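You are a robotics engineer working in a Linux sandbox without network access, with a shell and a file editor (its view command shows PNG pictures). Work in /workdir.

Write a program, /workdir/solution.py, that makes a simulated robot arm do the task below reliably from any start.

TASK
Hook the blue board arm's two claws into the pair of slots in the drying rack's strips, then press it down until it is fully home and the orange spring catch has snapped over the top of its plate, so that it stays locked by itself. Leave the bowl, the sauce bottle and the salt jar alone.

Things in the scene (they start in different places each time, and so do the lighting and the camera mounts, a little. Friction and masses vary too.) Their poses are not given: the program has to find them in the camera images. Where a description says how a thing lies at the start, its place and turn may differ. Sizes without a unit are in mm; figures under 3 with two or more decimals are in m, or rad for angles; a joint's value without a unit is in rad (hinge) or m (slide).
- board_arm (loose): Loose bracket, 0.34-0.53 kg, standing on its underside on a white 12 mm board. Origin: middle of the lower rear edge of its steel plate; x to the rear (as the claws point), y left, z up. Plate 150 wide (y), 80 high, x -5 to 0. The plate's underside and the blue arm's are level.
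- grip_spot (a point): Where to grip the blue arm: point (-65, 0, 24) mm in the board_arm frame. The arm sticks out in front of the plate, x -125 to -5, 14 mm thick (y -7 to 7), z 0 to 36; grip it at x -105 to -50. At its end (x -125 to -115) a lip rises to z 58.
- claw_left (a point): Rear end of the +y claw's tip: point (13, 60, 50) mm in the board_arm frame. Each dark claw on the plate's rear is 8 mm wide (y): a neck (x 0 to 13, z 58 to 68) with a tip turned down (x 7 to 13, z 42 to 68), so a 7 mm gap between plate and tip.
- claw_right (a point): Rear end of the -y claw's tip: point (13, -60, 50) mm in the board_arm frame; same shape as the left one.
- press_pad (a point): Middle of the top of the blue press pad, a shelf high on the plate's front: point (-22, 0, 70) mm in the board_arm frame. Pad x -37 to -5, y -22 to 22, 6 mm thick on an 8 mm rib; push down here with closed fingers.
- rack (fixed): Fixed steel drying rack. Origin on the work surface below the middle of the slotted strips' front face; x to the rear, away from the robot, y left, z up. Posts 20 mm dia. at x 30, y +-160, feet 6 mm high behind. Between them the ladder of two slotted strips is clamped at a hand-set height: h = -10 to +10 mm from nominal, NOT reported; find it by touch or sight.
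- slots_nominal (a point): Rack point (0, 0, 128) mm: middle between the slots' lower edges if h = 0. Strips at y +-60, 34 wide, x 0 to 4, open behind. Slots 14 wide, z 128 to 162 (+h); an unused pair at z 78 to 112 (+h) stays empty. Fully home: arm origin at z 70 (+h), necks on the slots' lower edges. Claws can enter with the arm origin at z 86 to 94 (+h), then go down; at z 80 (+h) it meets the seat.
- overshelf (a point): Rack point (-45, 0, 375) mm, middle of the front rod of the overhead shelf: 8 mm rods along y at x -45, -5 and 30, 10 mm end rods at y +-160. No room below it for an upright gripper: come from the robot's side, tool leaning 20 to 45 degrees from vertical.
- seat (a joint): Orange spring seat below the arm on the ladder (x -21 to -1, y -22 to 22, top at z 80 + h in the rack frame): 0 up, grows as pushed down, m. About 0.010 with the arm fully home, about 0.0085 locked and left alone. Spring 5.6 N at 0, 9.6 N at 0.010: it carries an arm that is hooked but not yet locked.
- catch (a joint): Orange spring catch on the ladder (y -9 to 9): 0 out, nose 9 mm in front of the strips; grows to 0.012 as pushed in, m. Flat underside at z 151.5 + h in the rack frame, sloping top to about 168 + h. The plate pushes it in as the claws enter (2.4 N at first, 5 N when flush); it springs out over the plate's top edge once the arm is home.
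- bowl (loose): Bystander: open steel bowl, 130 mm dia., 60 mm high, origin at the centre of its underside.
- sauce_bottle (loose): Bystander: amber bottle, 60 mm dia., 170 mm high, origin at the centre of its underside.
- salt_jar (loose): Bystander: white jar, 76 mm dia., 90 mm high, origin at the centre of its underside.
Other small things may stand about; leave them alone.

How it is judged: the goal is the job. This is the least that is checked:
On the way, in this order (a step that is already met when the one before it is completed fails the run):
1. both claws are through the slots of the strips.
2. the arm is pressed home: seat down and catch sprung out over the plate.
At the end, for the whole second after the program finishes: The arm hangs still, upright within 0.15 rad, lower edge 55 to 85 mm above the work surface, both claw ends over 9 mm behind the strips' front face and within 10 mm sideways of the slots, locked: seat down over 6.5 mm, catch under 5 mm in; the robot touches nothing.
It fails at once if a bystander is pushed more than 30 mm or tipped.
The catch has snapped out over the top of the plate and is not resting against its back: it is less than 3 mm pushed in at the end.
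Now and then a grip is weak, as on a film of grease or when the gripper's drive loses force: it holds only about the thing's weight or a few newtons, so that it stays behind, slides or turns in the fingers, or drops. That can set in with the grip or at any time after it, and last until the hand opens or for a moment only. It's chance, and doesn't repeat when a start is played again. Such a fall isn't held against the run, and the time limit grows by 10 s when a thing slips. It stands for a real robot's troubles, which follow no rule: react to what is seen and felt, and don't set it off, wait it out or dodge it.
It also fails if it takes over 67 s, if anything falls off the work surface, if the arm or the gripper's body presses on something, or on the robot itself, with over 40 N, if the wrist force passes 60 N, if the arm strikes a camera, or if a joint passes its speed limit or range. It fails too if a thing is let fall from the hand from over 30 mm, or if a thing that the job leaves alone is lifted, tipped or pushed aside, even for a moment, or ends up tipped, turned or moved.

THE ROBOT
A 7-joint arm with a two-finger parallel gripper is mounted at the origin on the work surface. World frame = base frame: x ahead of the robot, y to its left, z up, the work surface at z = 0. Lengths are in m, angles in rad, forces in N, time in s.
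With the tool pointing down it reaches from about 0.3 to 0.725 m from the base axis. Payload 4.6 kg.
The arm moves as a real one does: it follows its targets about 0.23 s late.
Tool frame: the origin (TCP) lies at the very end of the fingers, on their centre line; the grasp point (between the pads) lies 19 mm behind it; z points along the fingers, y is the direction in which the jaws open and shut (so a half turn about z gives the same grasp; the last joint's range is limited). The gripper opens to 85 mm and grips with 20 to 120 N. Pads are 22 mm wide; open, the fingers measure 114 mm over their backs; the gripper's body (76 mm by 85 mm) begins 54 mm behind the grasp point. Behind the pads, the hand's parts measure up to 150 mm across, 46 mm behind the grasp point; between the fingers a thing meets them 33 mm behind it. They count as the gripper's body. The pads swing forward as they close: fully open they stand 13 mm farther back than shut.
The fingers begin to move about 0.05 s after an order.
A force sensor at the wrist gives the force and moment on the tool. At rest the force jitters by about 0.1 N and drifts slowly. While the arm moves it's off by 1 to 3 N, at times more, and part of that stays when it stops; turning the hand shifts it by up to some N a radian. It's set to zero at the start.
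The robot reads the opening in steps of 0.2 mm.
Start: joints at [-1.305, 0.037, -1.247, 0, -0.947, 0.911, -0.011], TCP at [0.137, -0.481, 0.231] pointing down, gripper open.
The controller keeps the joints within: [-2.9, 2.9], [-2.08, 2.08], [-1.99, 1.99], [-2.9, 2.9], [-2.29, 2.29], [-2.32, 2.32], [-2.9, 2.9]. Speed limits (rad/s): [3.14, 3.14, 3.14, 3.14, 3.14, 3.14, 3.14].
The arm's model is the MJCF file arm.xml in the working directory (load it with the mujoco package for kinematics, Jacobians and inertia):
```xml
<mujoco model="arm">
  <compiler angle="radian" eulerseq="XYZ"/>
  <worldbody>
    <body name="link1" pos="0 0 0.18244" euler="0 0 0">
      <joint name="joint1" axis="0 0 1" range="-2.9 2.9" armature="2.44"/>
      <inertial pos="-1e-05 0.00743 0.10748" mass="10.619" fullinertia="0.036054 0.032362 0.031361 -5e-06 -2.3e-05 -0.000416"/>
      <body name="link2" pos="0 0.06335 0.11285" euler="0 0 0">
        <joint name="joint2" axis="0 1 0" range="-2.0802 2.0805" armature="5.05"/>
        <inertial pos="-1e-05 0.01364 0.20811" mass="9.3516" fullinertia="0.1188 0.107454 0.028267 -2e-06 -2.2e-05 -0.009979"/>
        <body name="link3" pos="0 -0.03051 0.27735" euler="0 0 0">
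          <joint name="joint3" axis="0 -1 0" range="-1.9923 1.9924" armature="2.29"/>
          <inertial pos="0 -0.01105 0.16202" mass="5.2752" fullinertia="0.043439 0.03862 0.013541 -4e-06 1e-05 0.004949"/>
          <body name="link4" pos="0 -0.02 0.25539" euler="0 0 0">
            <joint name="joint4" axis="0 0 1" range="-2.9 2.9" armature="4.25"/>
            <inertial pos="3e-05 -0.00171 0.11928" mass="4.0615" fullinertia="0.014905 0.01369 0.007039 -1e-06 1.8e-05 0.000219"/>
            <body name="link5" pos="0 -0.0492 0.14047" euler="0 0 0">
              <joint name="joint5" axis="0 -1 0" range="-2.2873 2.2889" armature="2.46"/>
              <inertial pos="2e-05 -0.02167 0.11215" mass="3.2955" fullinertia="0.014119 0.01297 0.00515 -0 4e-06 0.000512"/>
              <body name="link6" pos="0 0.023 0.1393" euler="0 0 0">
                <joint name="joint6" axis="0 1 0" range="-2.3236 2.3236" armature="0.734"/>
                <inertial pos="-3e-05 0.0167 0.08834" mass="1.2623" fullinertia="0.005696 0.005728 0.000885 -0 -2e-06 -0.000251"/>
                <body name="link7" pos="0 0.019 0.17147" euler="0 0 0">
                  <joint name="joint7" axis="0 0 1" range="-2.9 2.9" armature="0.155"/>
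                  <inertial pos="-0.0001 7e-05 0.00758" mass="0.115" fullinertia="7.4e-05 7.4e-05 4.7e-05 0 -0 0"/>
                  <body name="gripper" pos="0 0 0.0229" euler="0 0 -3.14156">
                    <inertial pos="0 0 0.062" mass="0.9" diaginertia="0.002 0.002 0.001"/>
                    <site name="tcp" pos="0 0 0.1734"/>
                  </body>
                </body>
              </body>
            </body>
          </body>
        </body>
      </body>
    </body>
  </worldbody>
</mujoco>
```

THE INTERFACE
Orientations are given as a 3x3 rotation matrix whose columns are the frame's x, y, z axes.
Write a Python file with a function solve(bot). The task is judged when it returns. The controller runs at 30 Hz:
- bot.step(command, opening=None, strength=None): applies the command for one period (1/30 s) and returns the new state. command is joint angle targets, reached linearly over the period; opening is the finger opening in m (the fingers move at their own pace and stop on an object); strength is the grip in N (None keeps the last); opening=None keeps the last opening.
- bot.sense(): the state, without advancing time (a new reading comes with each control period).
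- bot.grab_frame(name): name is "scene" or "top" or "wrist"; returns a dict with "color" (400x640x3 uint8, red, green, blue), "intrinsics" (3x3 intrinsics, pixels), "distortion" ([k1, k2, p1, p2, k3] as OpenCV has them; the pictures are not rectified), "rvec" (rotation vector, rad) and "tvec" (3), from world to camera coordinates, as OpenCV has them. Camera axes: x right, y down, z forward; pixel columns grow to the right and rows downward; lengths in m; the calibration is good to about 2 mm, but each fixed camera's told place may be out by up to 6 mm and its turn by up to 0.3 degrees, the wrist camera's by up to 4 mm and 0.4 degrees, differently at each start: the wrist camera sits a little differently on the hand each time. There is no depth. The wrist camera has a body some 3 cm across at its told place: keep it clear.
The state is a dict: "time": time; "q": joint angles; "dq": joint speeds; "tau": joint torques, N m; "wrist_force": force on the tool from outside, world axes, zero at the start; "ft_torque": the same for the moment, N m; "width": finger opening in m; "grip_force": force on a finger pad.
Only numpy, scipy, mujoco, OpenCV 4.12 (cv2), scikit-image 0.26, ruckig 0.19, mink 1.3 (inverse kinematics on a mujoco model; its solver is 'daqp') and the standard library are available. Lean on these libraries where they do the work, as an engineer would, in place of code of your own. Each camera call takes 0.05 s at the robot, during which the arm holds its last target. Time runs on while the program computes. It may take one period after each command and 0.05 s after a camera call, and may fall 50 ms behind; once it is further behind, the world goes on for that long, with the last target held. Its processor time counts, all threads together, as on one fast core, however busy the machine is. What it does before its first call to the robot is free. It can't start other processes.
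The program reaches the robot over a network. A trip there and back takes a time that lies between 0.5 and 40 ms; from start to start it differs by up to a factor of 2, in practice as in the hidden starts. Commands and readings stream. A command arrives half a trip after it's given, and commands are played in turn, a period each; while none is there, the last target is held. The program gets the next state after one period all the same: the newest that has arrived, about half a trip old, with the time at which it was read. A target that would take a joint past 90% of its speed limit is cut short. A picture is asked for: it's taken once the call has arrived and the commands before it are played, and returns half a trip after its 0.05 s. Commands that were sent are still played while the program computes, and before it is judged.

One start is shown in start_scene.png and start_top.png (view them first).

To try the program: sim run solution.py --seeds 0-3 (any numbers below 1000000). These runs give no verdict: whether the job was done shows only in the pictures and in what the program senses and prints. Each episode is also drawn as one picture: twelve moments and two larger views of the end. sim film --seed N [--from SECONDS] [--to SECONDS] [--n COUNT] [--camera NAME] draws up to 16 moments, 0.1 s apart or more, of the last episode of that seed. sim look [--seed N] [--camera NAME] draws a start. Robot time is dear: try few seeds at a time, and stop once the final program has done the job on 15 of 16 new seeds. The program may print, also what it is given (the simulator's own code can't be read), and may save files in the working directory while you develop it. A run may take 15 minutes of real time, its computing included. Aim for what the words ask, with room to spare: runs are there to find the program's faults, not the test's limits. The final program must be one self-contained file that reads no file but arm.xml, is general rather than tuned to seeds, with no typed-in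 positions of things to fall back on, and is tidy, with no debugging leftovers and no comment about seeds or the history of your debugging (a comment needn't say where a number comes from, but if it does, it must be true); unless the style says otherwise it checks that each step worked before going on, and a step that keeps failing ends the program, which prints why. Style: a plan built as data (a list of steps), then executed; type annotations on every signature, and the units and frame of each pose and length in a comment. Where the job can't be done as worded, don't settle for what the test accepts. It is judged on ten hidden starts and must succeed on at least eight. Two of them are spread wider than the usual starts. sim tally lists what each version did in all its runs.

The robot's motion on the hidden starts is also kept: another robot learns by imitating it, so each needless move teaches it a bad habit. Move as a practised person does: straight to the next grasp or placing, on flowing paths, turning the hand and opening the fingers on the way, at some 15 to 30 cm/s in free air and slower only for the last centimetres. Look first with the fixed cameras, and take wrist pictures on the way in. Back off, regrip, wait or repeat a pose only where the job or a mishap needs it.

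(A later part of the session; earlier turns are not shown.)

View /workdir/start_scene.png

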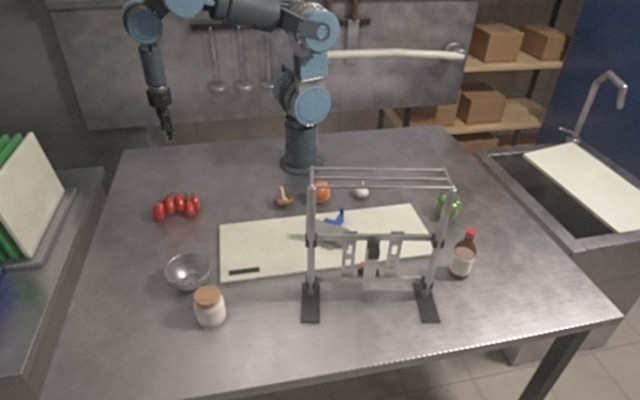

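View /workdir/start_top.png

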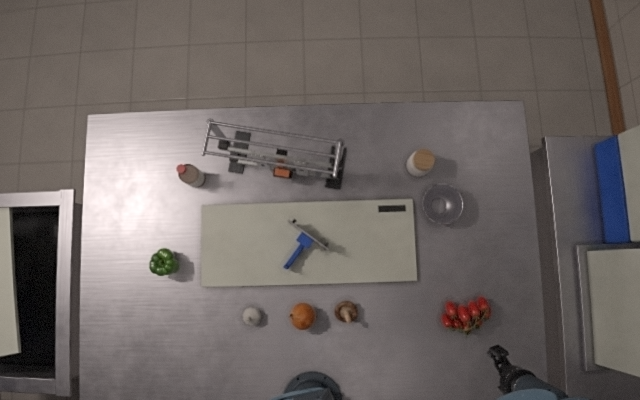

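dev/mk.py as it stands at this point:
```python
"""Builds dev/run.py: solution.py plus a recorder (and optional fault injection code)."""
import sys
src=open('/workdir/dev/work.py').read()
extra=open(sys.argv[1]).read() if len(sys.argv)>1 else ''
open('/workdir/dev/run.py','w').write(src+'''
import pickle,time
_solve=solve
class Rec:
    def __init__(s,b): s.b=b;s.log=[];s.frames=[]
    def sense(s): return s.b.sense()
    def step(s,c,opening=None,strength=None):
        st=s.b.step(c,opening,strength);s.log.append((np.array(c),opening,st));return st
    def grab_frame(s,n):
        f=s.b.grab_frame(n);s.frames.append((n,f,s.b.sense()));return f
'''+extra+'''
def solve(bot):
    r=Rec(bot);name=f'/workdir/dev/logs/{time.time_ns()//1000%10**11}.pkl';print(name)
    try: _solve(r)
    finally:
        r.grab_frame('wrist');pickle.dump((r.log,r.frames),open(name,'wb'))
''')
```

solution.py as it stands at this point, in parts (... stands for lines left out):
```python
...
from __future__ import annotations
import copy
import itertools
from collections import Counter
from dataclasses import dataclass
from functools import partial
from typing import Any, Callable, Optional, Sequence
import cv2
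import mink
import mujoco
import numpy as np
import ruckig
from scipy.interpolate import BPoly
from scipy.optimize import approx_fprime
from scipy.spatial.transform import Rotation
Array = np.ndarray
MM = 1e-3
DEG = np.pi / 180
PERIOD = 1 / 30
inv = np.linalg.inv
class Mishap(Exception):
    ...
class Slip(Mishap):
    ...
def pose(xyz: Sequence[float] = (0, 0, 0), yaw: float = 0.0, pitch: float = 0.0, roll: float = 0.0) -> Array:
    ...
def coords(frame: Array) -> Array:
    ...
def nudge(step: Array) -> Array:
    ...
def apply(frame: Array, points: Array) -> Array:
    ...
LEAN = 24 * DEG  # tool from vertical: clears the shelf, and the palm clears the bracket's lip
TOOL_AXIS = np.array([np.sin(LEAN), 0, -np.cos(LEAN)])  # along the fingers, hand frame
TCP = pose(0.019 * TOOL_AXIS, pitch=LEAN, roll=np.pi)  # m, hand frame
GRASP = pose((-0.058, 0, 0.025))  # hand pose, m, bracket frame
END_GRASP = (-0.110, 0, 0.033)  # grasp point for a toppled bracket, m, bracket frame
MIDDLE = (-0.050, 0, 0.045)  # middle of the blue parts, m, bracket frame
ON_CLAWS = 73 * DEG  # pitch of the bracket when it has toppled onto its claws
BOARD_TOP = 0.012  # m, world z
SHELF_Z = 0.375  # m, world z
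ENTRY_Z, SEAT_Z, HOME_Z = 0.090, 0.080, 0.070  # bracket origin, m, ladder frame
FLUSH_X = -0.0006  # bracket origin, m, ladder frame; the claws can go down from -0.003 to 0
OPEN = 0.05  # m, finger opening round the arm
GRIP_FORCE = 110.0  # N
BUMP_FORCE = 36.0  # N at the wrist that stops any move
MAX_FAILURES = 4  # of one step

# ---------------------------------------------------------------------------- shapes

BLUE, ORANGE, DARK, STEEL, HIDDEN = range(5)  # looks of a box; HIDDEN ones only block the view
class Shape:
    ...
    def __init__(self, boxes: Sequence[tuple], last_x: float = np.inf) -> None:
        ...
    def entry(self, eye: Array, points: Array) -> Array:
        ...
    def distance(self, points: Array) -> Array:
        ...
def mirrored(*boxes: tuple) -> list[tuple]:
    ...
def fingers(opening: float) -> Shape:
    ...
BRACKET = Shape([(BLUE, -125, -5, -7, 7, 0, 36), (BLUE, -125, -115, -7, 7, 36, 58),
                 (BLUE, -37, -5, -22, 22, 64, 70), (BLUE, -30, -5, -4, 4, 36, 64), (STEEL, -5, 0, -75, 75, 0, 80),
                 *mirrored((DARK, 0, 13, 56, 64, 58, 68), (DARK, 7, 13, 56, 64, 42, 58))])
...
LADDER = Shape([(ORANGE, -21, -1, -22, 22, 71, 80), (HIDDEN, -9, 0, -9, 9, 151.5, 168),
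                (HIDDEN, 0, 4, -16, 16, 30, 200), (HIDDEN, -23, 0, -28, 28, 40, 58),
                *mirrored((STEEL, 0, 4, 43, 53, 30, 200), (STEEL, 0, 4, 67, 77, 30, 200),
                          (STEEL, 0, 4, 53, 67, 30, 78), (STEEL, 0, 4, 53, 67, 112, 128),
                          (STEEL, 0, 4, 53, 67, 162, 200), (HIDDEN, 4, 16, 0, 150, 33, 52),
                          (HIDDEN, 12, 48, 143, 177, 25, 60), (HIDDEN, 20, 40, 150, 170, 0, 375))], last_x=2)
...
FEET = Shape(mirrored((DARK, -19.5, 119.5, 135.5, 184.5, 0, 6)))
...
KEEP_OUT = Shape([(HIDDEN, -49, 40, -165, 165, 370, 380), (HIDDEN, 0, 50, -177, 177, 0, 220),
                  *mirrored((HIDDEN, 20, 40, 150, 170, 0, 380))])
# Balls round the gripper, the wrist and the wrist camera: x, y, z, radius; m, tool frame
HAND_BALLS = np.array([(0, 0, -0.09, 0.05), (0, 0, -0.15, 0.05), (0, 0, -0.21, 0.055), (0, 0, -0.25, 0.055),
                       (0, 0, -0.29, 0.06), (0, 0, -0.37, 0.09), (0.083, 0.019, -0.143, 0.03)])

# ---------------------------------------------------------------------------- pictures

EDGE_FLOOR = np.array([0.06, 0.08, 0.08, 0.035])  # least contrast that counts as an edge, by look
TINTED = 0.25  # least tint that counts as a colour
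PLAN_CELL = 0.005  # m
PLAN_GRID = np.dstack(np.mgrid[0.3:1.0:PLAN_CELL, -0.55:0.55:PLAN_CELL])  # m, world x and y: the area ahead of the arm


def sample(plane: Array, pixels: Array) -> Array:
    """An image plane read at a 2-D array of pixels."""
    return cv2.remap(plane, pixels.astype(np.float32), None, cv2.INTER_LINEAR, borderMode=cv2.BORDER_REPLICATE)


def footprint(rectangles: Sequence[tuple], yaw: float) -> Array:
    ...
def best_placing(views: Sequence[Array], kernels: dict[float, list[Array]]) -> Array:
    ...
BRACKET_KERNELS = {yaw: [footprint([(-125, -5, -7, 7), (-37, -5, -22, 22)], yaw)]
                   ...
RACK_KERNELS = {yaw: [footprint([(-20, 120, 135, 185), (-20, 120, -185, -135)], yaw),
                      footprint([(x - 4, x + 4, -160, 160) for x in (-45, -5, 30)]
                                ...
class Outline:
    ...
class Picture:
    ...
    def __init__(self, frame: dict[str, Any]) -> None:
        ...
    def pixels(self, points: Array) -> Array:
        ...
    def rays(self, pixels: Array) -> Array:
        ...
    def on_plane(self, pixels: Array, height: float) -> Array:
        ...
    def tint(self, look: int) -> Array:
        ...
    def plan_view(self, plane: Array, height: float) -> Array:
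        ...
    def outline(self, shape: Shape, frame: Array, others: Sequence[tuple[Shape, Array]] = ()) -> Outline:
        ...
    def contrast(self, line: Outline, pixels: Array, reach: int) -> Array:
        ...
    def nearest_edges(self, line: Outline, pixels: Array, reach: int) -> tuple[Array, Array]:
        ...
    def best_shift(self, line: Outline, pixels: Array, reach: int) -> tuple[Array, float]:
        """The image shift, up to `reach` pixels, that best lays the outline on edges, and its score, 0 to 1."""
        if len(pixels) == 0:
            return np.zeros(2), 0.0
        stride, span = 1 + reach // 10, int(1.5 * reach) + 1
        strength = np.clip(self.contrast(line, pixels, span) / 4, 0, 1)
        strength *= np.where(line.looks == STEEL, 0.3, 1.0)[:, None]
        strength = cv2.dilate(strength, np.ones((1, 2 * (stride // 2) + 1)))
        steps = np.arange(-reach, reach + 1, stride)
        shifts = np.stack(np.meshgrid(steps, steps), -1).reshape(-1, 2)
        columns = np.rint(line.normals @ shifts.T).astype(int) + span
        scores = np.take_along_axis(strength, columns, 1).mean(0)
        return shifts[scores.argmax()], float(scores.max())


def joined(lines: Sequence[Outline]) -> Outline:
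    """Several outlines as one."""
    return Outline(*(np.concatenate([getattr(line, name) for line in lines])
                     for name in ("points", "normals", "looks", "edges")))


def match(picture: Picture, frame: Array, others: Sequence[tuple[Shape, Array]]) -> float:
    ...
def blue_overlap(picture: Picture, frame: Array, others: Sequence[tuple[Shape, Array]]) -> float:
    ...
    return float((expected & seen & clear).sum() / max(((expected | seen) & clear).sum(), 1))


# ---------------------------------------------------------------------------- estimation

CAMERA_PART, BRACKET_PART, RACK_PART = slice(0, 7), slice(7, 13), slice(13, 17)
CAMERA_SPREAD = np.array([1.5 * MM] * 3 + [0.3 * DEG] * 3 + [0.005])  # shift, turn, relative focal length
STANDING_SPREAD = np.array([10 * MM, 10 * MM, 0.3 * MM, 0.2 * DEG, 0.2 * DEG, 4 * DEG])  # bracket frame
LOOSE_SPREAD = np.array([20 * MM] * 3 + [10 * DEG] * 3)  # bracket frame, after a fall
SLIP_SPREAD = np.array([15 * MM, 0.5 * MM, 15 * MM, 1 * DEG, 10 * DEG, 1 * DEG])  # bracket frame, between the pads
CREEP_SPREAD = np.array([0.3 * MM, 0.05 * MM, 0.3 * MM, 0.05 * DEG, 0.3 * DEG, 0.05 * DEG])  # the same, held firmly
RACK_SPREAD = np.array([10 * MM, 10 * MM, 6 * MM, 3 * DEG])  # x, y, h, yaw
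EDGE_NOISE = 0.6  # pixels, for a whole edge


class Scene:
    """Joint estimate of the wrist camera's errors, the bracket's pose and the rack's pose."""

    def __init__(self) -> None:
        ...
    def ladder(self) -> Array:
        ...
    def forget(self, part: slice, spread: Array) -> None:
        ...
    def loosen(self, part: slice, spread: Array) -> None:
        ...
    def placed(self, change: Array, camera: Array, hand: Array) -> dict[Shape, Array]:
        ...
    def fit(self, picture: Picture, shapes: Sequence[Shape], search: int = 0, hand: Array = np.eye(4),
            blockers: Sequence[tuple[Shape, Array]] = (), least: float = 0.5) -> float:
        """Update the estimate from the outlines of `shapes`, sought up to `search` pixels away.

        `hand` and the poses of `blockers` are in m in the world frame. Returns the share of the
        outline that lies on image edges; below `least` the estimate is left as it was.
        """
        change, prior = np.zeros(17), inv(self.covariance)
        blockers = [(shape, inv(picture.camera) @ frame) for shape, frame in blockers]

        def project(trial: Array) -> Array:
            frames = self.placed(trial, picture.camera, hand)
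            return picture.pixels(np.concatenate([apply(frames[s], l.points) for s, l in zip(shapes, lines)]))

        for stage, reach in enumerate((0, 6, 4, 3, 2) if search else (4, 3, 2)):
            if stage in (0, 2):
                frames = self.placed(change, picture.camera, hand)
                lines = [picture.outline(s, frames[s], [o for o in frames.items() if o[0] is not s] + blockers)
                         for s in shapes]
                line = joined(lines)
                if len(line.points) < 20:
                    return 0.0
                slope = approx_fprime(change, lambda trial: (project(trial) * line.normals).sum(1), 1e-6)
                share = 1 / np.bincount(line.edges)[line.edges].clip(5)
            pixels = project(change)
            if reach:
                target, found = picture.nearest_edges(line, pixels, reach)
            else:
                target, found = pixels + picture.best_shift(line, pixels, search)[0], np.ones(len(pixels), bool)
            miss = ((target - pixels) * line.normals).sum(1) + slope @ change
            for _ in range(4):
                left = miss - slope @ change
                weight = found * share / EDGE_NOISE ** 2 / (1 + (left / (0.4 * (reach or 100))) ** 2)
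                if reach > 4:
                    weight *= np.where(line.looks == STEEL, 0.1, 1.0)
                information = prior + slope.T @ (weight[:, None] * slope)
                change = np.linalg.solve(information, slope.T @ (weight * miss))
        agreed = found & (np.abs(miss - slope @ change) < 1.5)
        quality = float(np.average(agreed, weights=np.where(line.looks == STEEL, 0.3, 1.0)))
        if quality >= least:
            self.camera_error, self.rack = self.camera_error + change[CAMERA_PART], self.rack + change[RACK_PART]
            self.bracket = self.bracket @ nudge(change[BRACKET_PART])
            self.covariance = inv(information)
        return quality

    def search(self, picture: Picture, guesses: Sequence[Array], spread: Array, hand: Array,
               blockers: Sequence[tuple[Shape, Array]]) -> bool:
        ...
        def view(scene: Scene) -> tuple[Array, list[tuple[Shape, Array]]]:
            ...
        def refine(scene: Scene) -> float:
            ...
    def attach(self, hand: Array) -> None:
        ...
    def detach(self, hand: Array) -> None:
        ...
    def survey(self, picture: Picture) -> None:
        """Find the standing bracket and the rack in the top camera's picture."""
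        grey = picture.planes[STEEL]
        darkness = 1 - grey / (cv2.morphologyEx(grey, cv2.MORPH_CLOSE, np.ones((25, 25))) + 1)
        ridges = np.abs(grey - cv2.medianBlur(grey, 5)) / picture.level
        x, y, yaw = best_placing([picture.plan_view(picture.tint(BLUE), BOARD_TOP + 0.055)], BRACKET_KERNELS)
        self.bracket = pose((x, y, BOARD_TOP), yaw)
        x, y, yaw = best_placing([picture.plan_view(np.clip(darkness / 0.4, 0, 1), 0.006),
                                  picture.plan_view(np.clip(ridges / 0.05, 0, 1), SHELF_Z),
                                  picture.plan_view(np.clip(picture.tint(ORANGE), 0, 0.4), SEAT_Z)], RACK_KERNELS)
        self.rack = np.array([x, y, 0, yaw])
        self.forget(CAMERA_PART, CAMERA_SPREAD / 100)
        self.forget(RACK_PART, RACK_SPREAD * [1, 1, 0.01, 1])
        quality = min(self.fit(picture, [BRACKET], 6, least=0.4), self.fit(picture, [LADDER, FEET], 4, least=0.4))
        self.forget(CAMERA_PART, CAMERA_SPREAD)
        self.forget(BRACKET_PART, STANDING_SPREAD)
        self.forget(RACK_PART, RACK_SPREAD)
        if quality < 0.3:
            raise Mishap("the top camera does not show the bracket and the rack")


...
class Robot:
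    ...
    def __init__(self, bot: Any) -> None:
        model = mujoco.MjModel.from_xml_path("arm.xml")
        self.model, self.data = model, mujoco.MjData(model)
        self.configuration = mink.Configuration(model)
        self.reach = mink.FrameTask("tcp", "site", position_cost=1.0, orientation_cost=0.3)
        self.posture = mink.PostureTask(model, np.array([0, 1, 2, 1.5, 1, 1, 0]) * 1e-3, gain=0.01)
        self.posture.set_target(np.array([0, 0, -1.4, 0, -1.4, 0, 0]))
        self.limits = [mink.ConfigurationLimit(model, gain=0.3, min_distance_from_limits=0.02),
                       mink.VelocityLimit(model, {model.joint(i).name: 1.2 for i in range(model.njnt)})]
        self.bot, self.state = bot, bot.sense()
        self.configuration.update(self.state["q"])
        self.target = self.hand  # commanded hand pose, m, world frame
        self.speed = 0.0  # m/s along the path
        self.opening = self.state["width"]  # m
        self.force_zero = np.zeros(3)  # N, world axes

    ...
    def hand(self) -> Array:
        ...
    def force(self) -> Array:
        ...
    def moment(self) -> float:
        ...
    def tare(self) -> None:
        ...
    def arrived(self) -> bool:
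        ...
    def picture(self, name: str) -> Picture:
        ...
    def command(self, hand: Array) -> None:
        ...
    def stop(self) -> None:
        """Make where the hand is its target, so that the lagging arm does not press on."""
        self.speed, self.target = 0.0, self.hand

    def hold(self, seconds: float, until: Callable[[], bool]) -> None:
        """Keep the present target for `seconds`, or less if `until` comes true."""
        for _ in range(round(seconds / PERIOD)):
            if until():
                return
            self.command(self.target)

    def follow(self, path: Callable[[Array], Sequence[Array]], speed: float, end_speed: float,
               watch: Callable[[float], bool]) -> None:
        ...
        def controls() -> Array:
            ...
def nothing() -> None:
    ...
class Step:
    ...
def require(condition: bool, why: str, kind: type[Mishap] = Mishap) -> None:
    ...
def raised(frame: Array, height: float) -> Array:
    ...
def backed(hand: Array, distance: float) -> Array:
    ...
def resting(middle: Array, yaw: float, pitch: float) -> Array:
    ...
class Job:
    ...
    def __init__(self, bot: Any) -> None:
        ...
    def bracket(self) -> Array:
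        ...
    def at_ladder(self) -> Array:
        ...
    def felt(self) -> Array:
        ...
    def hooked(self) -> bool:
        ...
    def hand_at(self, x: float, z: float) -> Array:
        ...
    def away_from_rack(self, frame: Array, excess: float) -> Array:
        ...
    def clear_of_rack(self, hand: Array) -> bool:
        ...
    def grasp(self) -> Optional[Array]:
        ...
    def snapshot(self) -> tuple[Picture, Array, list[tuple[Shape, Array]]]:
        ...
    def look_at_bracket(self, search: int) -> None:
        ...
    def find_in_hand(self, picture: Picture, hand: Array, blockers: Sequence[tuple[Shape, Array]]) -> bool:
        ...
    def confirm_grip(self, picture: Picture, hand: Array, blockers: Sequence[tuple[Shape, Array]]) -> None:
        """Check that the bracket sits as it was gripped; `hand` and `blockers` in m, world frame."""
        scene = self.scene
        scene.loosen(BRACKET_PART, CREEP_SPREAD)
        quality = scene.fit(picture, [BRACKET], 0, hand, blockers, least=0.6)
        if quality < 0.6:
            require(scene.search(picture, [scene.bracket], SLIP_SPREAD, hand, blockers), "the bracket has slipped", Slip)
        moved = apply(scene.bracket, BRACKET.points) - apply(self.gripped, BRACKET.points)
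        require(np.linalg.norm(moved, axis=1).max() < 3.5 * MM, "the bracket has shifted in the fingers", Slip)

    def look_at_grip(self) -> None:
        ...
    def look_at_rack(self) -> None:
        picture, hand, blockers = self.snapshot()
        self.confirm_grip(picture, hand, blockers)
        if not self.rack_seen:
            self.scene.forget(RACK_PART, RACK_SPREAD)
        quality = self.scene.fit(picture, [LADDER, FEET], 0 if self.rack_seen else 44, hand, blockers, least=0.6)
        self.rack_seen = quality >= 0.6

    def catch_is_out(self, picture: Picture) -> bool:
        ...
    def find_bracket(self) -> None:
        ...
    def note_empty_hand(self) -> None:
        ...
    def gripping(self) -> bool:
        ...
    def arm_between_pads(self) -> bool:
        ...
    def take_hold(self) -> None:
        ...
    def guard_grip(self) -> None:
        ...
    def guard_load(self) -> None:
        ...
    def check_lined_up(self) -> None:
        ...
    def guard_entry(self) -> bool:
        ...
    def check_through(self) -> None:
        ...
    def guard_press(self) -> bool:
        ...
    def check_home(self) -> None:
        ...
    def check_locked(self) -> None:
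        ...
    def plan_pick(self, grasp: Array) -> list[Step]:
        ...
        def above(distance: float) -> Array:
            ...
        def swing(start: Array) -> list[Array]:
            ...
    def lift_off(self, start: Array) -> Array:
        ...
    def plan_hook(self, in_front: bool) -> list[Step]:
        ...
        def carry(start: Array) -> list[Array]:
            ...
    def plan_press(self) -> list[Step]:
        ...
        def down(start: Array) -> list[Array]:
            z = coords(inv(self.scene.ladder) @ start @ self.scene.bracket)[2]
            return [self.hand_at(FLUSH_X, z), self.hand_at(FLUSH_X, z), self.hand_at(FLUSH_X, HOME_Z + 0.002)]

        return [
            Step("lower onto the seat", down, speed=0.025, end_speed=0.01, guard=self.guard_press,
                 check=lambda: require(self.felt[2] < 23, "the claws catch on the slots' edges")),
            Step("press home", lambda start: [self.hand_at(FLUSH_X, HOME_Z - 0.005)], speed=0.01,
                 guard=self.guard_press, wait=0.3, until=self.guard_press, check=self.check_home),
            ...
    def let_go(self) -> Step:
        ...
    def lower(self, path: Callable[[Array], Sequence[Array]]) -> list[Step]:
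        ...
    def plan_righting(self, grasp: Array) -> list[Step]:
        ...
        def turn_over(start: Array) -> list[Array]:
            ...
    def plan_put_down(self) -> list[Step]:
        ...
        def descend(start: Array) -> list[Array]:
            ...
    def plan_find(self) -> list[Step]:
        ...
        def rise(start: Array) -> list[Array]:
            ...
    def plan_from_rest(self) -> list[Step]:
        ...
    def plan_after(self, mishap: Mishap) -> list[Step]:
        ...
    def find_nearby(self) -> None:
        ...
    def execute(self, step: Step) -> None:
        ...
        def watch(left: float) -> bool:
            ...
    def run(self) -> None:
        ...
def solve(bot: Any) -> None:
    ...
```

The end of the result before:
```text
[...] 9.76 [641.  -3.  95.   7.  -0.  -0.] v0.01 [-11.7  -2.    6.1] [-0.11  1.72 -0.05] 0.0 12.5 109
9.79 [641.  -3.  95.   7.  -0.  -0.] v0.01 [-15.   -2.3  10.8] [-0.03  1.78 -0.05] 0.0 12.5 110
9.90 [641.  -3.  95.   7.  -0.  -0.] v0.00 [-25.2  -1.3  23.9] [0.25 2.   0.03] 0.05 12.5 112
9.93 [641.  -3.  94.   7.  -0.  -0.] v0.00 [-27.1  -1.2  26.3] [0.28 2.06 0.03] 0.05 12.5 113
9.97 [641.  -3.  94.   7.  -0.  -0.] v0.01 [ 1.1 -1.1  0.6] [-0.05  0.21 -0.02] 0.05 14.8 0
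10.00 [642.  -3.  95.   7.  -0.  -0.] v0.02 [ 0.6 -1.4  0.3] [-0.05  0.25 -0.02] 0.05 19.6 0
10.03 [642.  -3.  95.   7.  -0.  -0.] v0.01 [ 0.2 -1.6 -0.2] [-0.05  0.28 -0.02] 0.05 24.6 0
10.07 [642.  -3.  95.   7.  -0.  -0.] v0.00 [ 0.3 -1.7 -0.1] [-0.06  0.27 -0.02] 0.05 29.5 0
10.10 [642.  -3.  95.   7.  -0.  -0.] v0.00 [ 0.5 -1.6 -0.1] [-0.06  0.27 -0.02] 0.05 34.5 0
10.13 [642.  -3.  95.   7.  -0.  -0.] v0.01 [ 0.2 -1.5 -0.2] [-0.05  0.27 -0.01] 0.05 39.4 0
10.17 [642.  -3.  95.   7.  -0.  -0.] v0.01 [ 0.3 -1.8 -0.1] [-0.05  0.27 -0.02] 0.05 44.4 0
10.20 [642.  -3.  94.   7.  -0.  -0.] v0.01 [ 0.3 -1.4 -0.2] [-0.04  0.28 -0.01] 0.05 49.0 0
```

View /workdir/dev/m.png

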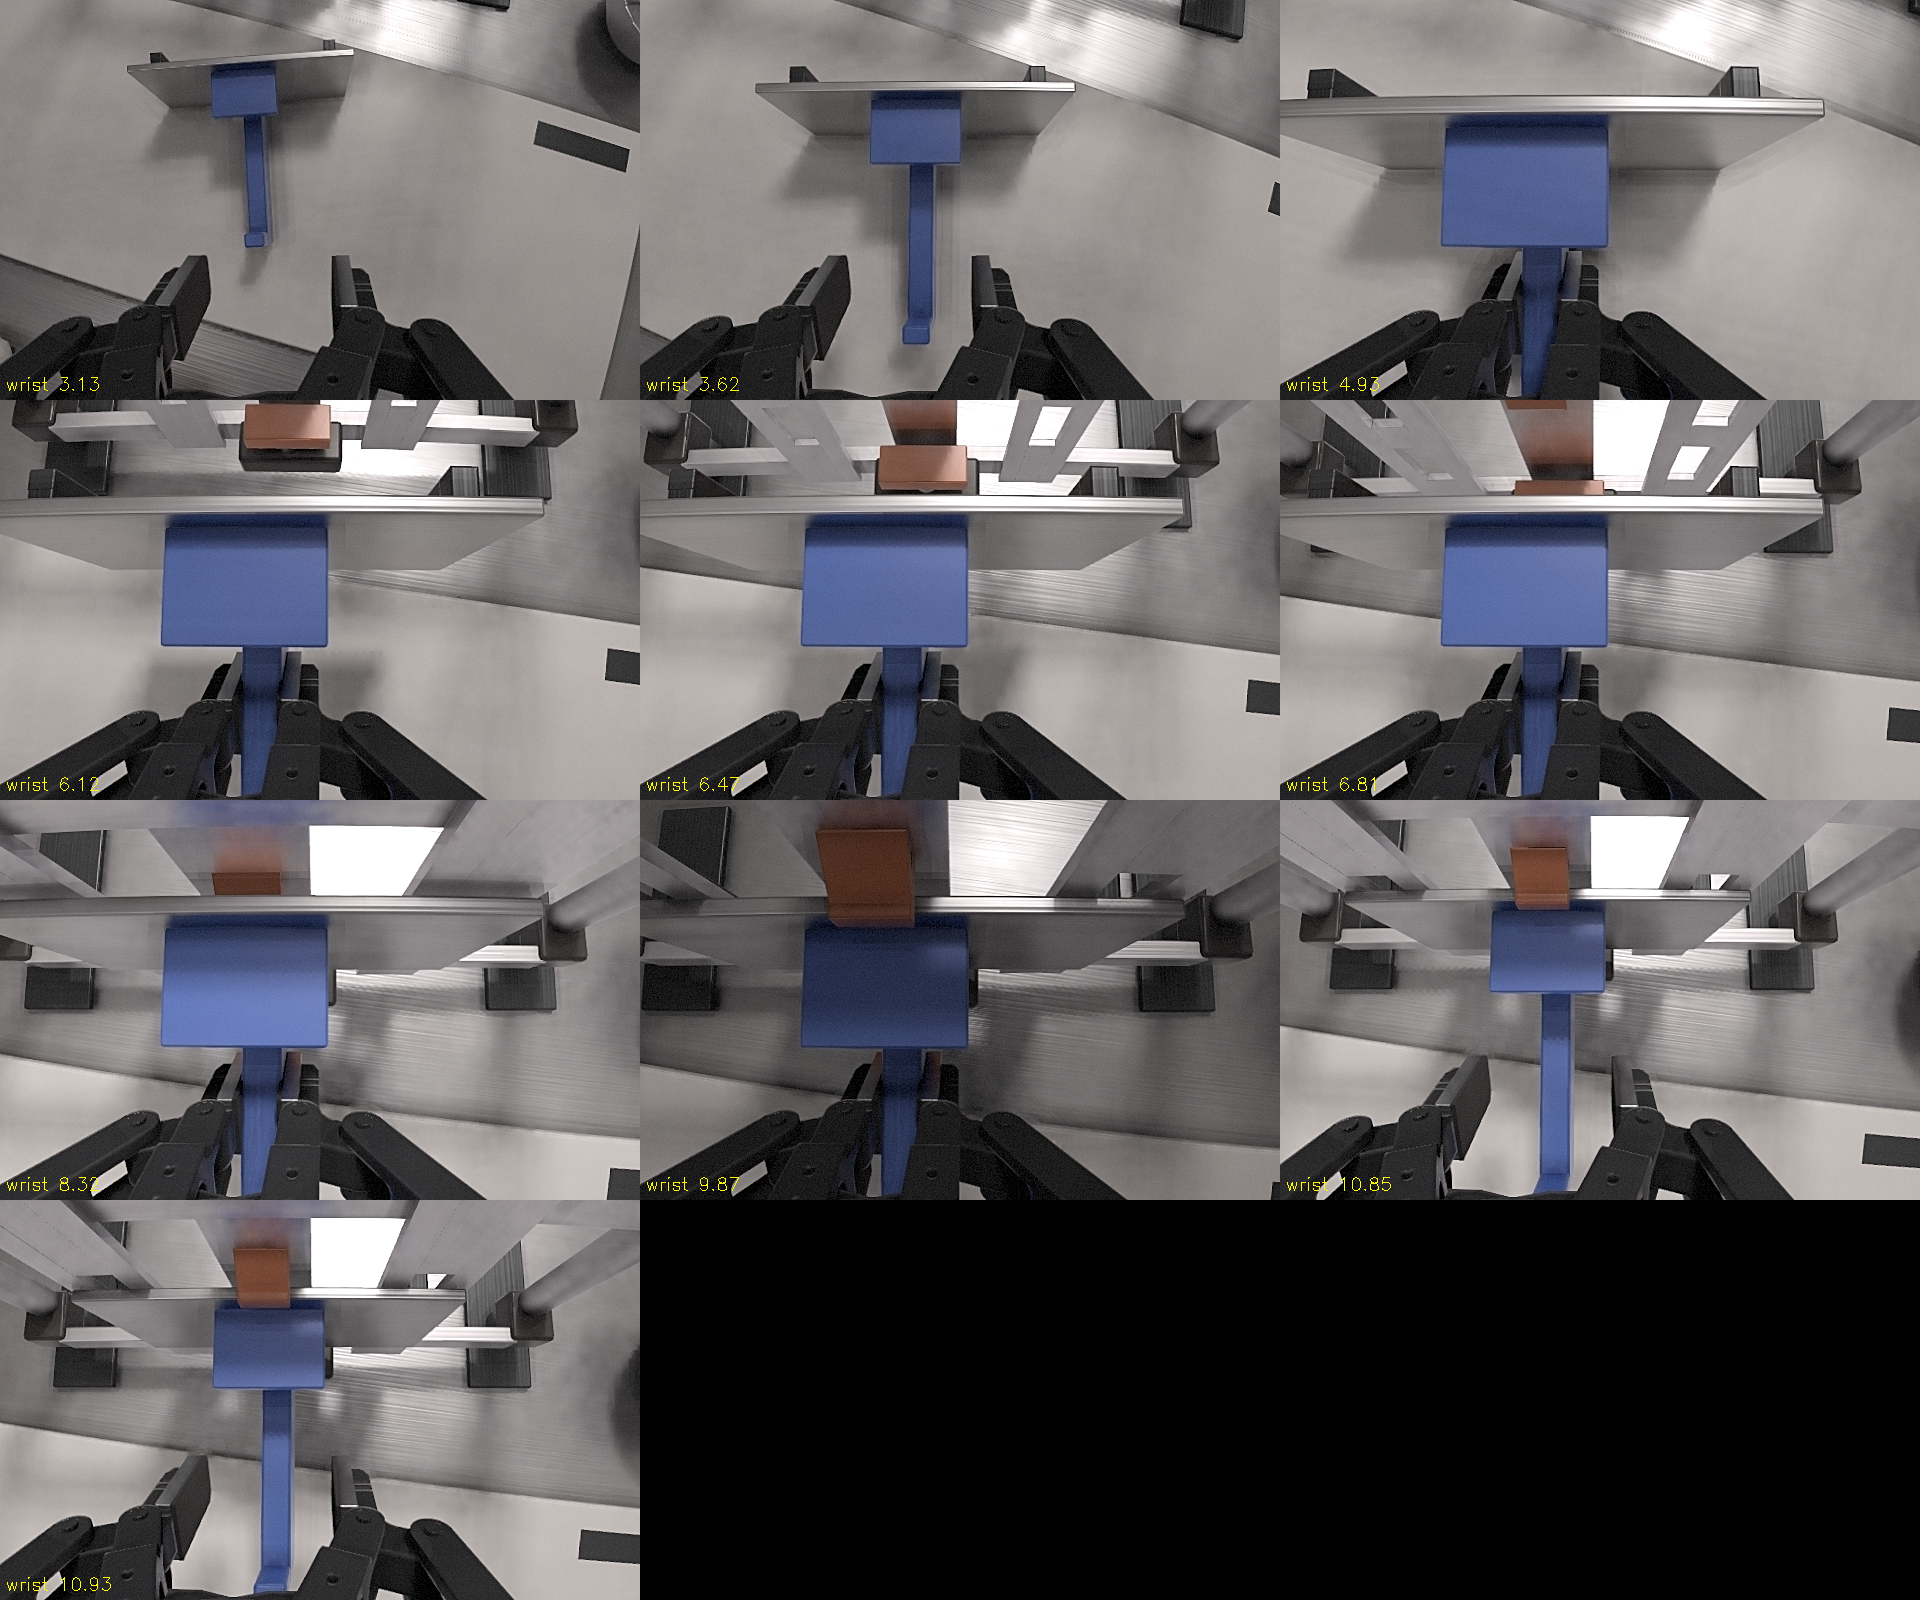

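```bash
cd /workdir; python - <<'E'
s=open('dev/work.py').read()
s=s.replace('''        self.speed, self.target = 0.0, self.hand
''','''        self.speed = 0.0
        self.command(self.hand)
''')
s=s.replace("weights=np.where(line.looks == STEEL, 0.3, 1.0)))","weights=EDGE_TRUST[line.looks]))")
s=s.replace("strength *= np.where(line.looks == STEEL, 0.3, 1.0)[:, None]","strength *= EDGE_TRUST[line.looks, None]")
s=s.replace("TINTED = 0.25","EDGE_TRUST = np.array([1.0, 1.0, 0.5, 0.3])  # how surely a look stands out from its background\nTINTED = 0.2")
s=s.replace("OPEN = 0.05 ","OPEN = 0.044 ")
s=s.replace("HOME_Z - 0.005)], speed=0.01,\n                 guard=self.guard_press, wait=0.3, until=self.guard_press, check=self.check_home)","HOME_Z - 0.004)], speed=0.01,\n                 guard=self.guard_press, wait=0.3, until=self.guard_press, check=self.check_home)")
s=s.replace('''            if until():
                return
            self.command(self.target)''','''            if until():
                return
            self.command(self.target)''')
s=s.replace('''        print("  home",''','''        self.robot.stop()
        print("  home",''')
open('dev/work.py','w').write(s)
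E
cat > dev/t4.py <<'E'
import sys,pickle,glob,io,contextlib;sys.path.insert(0,'dev')
from work import *
np.set_printoptions(suppress=True,precision=2,linewidth=200)
m=mujoco.MjModel.from_xml_path('arm.xml');d=mujoco.MjData(m)
def H(q):
    d.qpos[:]=q;mujoco.mj_kinematics(m,d);T=np.eye(4);T[:3,:3]=d.site_xmat[0].reshape(3,3);T[:3,3]=d.site_xpos[0];return T@inv(TCP)
for f in sorted(glob.glob('dev/logs/162*.pkl')):
    log,fr=pickle.load(open(f,'rb'));P=[Picture(x[1]) for x in fr];cam=inv(H(fr[0][2]['q']))@P[0].camera
    sn=lambda i:(P[i],P[i].camera@inv(cam),[(fingers(fr[i][2]['width']),P[i].camera@inv(cam)@TCP)])
    s=Scene();s.survey(P[1])
    for i,r in((2,32),(3,6)): s.fit(P[i],[BRACKET],r,*sn(i)[1:])
    s.attach(sn(4)[1]);s.fit(P[4],[BRACKET],24,*sn(4)[1:])
    for i in (5,6,7,8):
        out=[]
        for pert in ([0]*6,[.001,0,0,0,0,0],[.002,0,0,0,0,0],[0,0,.003,0,0,0],[0,0,.006,0,0,0],[0,0,0,0,.017,0],[0,0,0,0,.035,0],[0,0,0,0,.07,0],np.r_[TOOL_AXIS*.002,0,0,0],np.r_[TOOL_AXIS*.004,0,0,0]):
            t=copy.deepcopy(s);t.bracket=inv(nudge(np.array(pert,float)))@t.bracket;t.loosen(BRACKET_PART,CREEP_SPREAD);out.append(t.fit(P[i],[BRACKET],0,*sn(i)[1:]))
        print(i,np.array(out))
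    # rack acquisition from perturbed priors
    ref=copy.deepcopy(s);ref.fit(P[5],[LADDER,FEET],44,*sn(5)[1:]);ref.fit(P[6],[LADDER,FEET],0,*sn(6)[1:])
    rng=np.random.default_rng(0)
    for i in (5,6,7):
        R=[]
        for k in range(40):
            t=copy.deepcopy(s);t.rack=ref.rack+rng.uniform(-1,1,4)*[.014,.014,.011,.03]
            q=t.fit(P[i],[LADDER,FEET],44,*sn(i)[1:],least=0);R.append((q,np.abs((t.rack-ref.rack)*[1e3,1e3,1e3,100]).max()))
        R=np.array(R);print('  acquire',i,'good',(R[:,1]<1.5).sum(),'minq good',R[R[:,1]<1.5,0].min().round(2),'bad:',R[R[:,1]>=1.5][np.argsort(-R[R[:,1]>=1.5,0])][:5].tolist().__repr__()[:0],R[R[:,1]>=1.5][np.argsort(-R[R[:,1]>=1.5,0])][:5].ravel())
E
python dev/t4.py
```

```text
survey 0.76 [ 0.55  0.02  0.01  0.34 -0.   -0.  ] [0.69 0.01 0.   0.13]
5 [0.72 0.68 0.37 0.63 0.55 0.7  0.45 0.12 0.56 0.24]
6 [0.78 0.8  0.44 0.62 0.56 0.66 0.41 0.16 0.6  0.25]
7 [0.78 0.82 0.48 0.65 0.56 0.75 0.49 0.18 0.67 0.27]
8 [0.88 0.88 0.54 0.69 0.59 0.79 0.3  0.24 0.51 0.18]
  acquire 5 good 32 minq good 0.79 bad:  [ 0.71  3.92  0.68 11.94  0.56  8.26  0.55  8.47  0.54  8.47]
  acquire 6 good 31 minq good 0.78 bad:  [ 0.25 22.19  0.23 23.92  0.21 27.35  0.18 27.32  0.18 25.02]
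  acquire 7 good 28 minq good 0.75 bad:  [ 0.81 20.66  0.79  3.06  0.79  3.62  0.79 21.14  0.77  3.71]
survey 0.88 [ 0.49 -0.18  0.01 -0.33 -0.   -0.  ] [ 0.71  0.01  0.   -0.04]
5 [0.68 0.66 0.45 0.61 0.61 0.52 0.43 0.25 0.52 0.36]
6 [0.87 0.68 0.47 0.64 0.62 0.56 0.5  0.22 0.49 0.33]
7 [0.93 0.93 0.49 0.7  0.66 0.72 0.5  0.24 0.49 0.33]
8 [0.95 0.93 0.61 0.71 0.71 0.6  0.38 0.29 0.41 0.33]
  acquire 5 good 32 minq good 0.81 bad:  [ 0.56 10.86  0.5  12.3   0.47 12.33  0.46 14.47  0.45 33.95]
  acquire 6 good 29 minq good 0.82 bad:  [ 0.61  2.58  0.46 13.12  0.45  8.54  0.22 23.43  0.2  36.  ]
  acquire 7 good 24 minq good 0.78 bad:  [0.75 2.92 0.73 2.61 0.73 2.88 0.7  2.9  0.7  2.98]
survey 0.88 [0.58 0.26 0.01 0.37 0.   0.  ] [ 0.71 -0.05  0.   -0.1 ]
5 [0.77 0.71 0.38 0.63 0.57 0.49 0.44 0.09 0.49 0.23]
6 [0.75 0.73 0.42 0.64 0.56 0.48 0.43 0.14 0.44 0.27]
7 [0.76 0.8  0.41 0.7  0.65 0.53 0.47 0.11 0.5  0.17]
8 [0.83 0.72 0.51 0.69 0.57 0.33 0.33 0.18 0.35 0.25]
  acquire 5 good 40 minq good 0.98 bad:  []
  acquire 6 good 35 minq good 0.93 bad:  [ 0.9   1.68  0.52  2.92  0.49  3.    0.42  6.43  0.08 16.28]
  acquire 7 good 30 minq good 0.76 bad:  [ 0.84  3.29  0.82  2.61  0.77  5.27  0.67 10.45  0.65  2.96]
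survey 0.94 [ 0.56 -0.1   0.01 -0.58 -0.   -0.  ] [ 0.69  0.14 -0.   -0.1 ]
5 [0.58 0.54 0.4  0.56 0.66 0.47 0.31 0.18 0.41 0.22]
6 [0.66 0.54 0.38 0.61 0.6  0.53 0.35 0.19 0.5  0.33]
7 [0.75 0.74 0.5  0.67 0.68 0.71 0.46 0.22 0.56 0.38]
8 [0.98 0.98 0.56 0.74 0.72 0.86 0.35 0.28 0.68 0.38]
  acquire 5 good 33 minq good 0.78 bad:  [ 0.63  3.78  0.62  4.62  0.48  7.47  0.44  8.99  0.22 19.  ]
  acquire 6 good 24 minq good 0.72 bad:  [ 0.69  1.7   0.68  1.55  0.64  4.77  0.43 10.33  0.41  8.41]
  acquire 7 good 20 minq good 0.51 bad:  [ 0.73 17.58  0.72 14.43  0.71 12.42  0.7  15.07  0.7   2.98]
```

```bash
cd /workdir; python - <<'E'
s=open('dev/work.py').read()
a=s.index("        stride, span = 1 + reach");b=s.index("def joined(")
s=s[:a]+'''        stride = 1 + reach // 12
        steps = np.arange(-reach, reach + 1, stride, dtype=np.float32)
        shifts = np.stack(np.meshgrid(steps, steps), -1).reshape(-1, 2)
        scores = np.zeros(len(shifts))
        for look in np.unique(line.looks):
            rows = line.looks == look
            at = pixels[rows, None].astype(np.float32) + shifts
            across = line.normals[rows, None].astype(np.float32) * stride
            drop = (sample(self.planes[look], at - across) - sample(self.planes[look], at + across)) / sample(self.level, at)
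            scores += EDGE_TRUST[look] * np.clip((abs(drop) if look == STEEL else drop) / EDGE_FLOOR[look] / 6, 0, 1).sum(0)
        return shifts[scores.argmax()], float(scores.max() / len(pixels))


'''+s[b:]
s=s.replace("pixels.astype(np.float32), None, cv2.INTER_LINEAR","pixels.astype(np.float32, copy=False), None, cv2.INTER_LINEAR")
s=s.replace("(0, 6, 4, 3, 2) if search","(0, 10, 6, 4, 3, 2) if search").replace("if stage in (0, 2):","if stage in (0, 2):")
s=s.replace("CREEP_SPREAD = np.array([0.3 * MM, 0.05 * MM, 0.3 * MM, 0.05 * DEG, 0.3 * DEG, 0.05 * DEG])","CREEP_SPREAD = np.array([1 * MM, 0.05 * MM, 1 * MM, 0.05 * DEG, 0.5 * DEG, 0.05 * DEG])")
s=s.replace('''        self.forget(BRACKET_PART, STANDING_SPREAD)
        self.forget(RACK_PART, RACK_SPREAD)
''','''        self.forget(BRACKET_PART, STANDING_SPREAD)
        self.forget(RACK_PART, RACK_SPREAD)
        shared = np.zeros((17, 2))  # the top camera's own error shifts both things alike
        shared[BRACKET_PART][:2], shared[RACK_PART][:2] = self.bracket[:2, :2].T, np.eye(2)
        self.covariance += shared @ shared.T * (8 * MM) ** 2
''')
s=s.replace("STANDING_SPREAD = np.array([10 * MM, 10 * MM,","STANDING_SPREAD = np.array([3 * MM, 3 * MM,").replace("RACK_SPREAD = np.array([10 * MM, 10 * MM, 6 * MM, 3 * DEG])","RACK_SPREAD = np.array([5 * MM, 5 * MM, 6 * MM, 2 * DEG])")
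s=s.replace('''        if not self.rack_seen:
            self.scene.forget(RACK_PART, RACK_SPREAD)''','''        if not self.rack_seen:
            self.scene.loosen(RACK_PART, RACK_SPREAD)''')
s=s.replace("self.fit(picture, [BRACKET], 6, least=0.4), self.fit(picture, [LADDER, FEET], 4, least=0.4)","self.fit(picture, [BRACKET], 4, least=0.4), self.fit(picture, [LADDER, FEET], 3, least=0.4)")
s=s.replace("enumerate((0, 10, 6, 4, 3, 2) if search else (4, 3, 2))","enumerate((0, min(search, 10), min(search, 6), 4, 3, 2) if search else (4, 3, 2))")
s=s.replace("0 if self.rack_seen else 44","0 if self.rack_seen else 35")
s=s.replace("quality = scene.fit(picture, [BRACKET], 0, hand, blockers, least=0.6)\n        if quality < 0.6:","quality = scene.fit(picture, [BRACKET], 11, hand, blockers)\n        if quality < 0.5:")
open('dev/work.py','w').write(s)
s=open('dev/t4.py').read()
s=s.replace("out.append(t.fit(P[i],[BRACKET],0,*sn(i)[1:]))","q=t.fit(P[i],[BRACKET],11,*sn(i)[1:],least=0);out.append(f'{q:.2f}/{1e3*np.linalg.norm(apply(t.bracket,BRACKET.points)-apply(s.bracket,BRACKET.points),axis=1).max():.1f}')").replace("print(i,np.array(out))","print(i,*out)")
s=s.replace("q=t.fit(P[i],[LADDER,FEET],44","t.loosen(RACK_PART,RACK_SPREAD);t0=time.process_time();q=t.fit(P[i],[LADDER,FEET],35").replace("[.014,.014,.011,.03]","[.009,.009,0,.025];t.rack[2]+=rng.uniform(-.011,.011)").replace("import sys,","import time,sys,").replace("print('  acquire',i,","print('  acquire',i,round(time.process_time()-t0,3),")
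s=s.replace("    rng=np","    print('prior',s.rack*1e3,'ref',ref.rack*1e3);rng=np")
open('dev/t4.py','w').write(s)
E
python dev/t4.py
```

```text
survey 0.76 [ 0.55  0.02  0.01  0.34 -0.   -0.  ] [0.69 0.01 0.   0.13]
5 0.72/0.2 0.72/0.2 0.72/0.3 0.84/0.6 0.69/2.5 0.66/0.7 0.64/1.7 0.52/6.0 0.77/0.6 0.70/0.9
6 0.78/0.4 0.79/0.5 0.79/0.6 0.77/0.3 0.66/2.1 0.79/0.6 0.60/1.4 0.58/5.9 0.80/0.7 0.81/1.0
7 0.78/0.2 0.78/0.3 0.77/0.4 0.93/0.7 0.73/2.6 0.77/0.8 0.69/1.9 0.46/5.4 0.79/0.5 0.84/0.8
8 0.95/0.3 0.96/0.4 0.96/0.4 0.98/1.1 0.70/3.4 0.95/0.7 0.85/1.8 0.56/6.8 0.95/0.1 0.88/0.5
prior [697.63   5.08   0.   127.67] ref [698.35   4.33   0.45 123.41]
  acquire 5 0.024 good 40 minq good 0.71 bad:  []
  acquire 6 0.026 good 40 minq good 0.8 bad:  []
  acquire 7 0.03 good 36 minq good 0.74 bad:  [ 0.84 17.86  0.82 21.34  0.8  21.21  0.77  3.16]
survey 0.88 [ 0.49 -0.18  0.01 -0.32 -0.    0.  ] [ 0.71  0.01  0.   -0.04]
5 0.81/0.7 0.73/0.5 0.69/0.6 0.82/1.5 0.60/3.2 0.68/0.9 0.64/1.9 0.48/6.6 0.67/0.3 0.55/0.8
6 0.86/0.3 0.87/0.2 0.87/0.2 0.83/1.2 0.65/3.1 0.82/0.6 0.51/1.6 0.65/7.3 0.86/0.5 0.51/1.6
7 0.93/0.4 0.93/0.2 0.93/0.2 0.90/1.3 0.77/2.6 0.78/1.0 0.70/2.4 0.52/6.1 0.92/0.2 0.72/0.7
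8 0.96/1.0 0.96/0.9 0.96/1.0 0.96/1.7 0.69/3.6 0.96/1.5 0.86/2.8 0.66/7.1 0.95/0.5 0.91/0.3
prior [717.51  12.16   0.   -37.92] ref [717.06  11.64   0.68 -48.11]
  acquire 5 0.025 good 40 minq good 0.76 bad:  []
  acquire 6 0.018 good 40 minq good 0.82 bad:  []
  acquire 7 0.018 good 37 minq good 0.79 bad:  [ 0.89 27.3   0.85 15.51  0.74  3.98]
survey 0.88 [ 0.58  0.26  0.01  0.37 -0.    0.  ] [ 0.71 -0.05  0.   -0.1 ]
5 0.75/0.1 0.76/0.1 0.76/0.2 0.81/0.9 0.73/2.6 0.69/0.7 0.62/2.4 0.49/6.4 0.65/0.4 0.63/0.7
6 0.75/0.2 0.75/0.1 0.76/0.1 0.81/1.4 0.64/3.1 0.75/0.8 0.62/2.4 0.49/6.9 0.69/0.3 0.64/0.8
7 0.83/0.5 0.83/0.5 0.83/0.5 0.87/1.5 0.67/3.1 0.80/0.5 0.66/2.2 0.36/5.6 0.76/0.2 0.71/0.8
8 0.93/1.2 0.93/1.2 0.93/1.0 0.93/2.1 0.70/3.4 0.93/1.7 0.84/2.8 0.36/6.5 0.91/0.5 0.57/0.8
prior [706.63 -60.08   0.   -98.35] ref [ 704.67  -59.03    2.47 -103.64]
  acquire 5 0.03 good 40 minq good 0.99 bad:  []
  acquire 6 0.027 good 40 minq good 0.95 bad:  []
  acquire 7 0.02 good 36 minq good 0.97 bad:  [ 0.9  23.02  0.89 23.45  0.84 11.9   0.82 10.9 ]
survey 0.94 [ 0.56 -0.1   0.01 -0.59 -0.   -0.  ] [ 0.69  0.14 -0.   -0.1 ]
5 0.74/0.5 0.70/0.6 0.70/0.6 0.85/1.5 0.61/2.6 0.54/0.6 0.34/2.0 0.30/5.6 0.56/0.2 0.34/1.9
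6 0.64/0.3 0.63/0.5 0.57/0.5 0.84/0.9 0.60/2.4 0.57/0.5 0.52/2.1 0.52/6.1 0.58/0.8 0.51/1.2
7 0.75/0.2 0.75/0.2 0.75/0.3 0.90/0.8 0.70/2.2 0.73/0.6 0.68/1.6 0.49/5.9 0.73/0.3 0.73/0.7
8 0.90/0.5 0.91/0.6 0.91/0.6 0.91/1.1 0.65/2.6 0.91/0.5 0.83/1.8 0.54/6.1 0.91/0.2 0.86/0.7
prior [ 684.66  138.17   -0.   -104.33] ref [ 686.96  138.03   -9.56 -115.89]
  acquire 5 0.024 good 40 minq good 0.81 bad:  []
  acquire 6 0.025 good 37 minq good 0.84 bad:  [0.56 2.9  0.43 1.72 0.35 7.74]
  acquire 7 0.018 good 35 minq good 0.76 bad:  [ 0.88 16.19  0.72 19.76  0.7   2.47  0.7   9.69  0.68 19.49]
```

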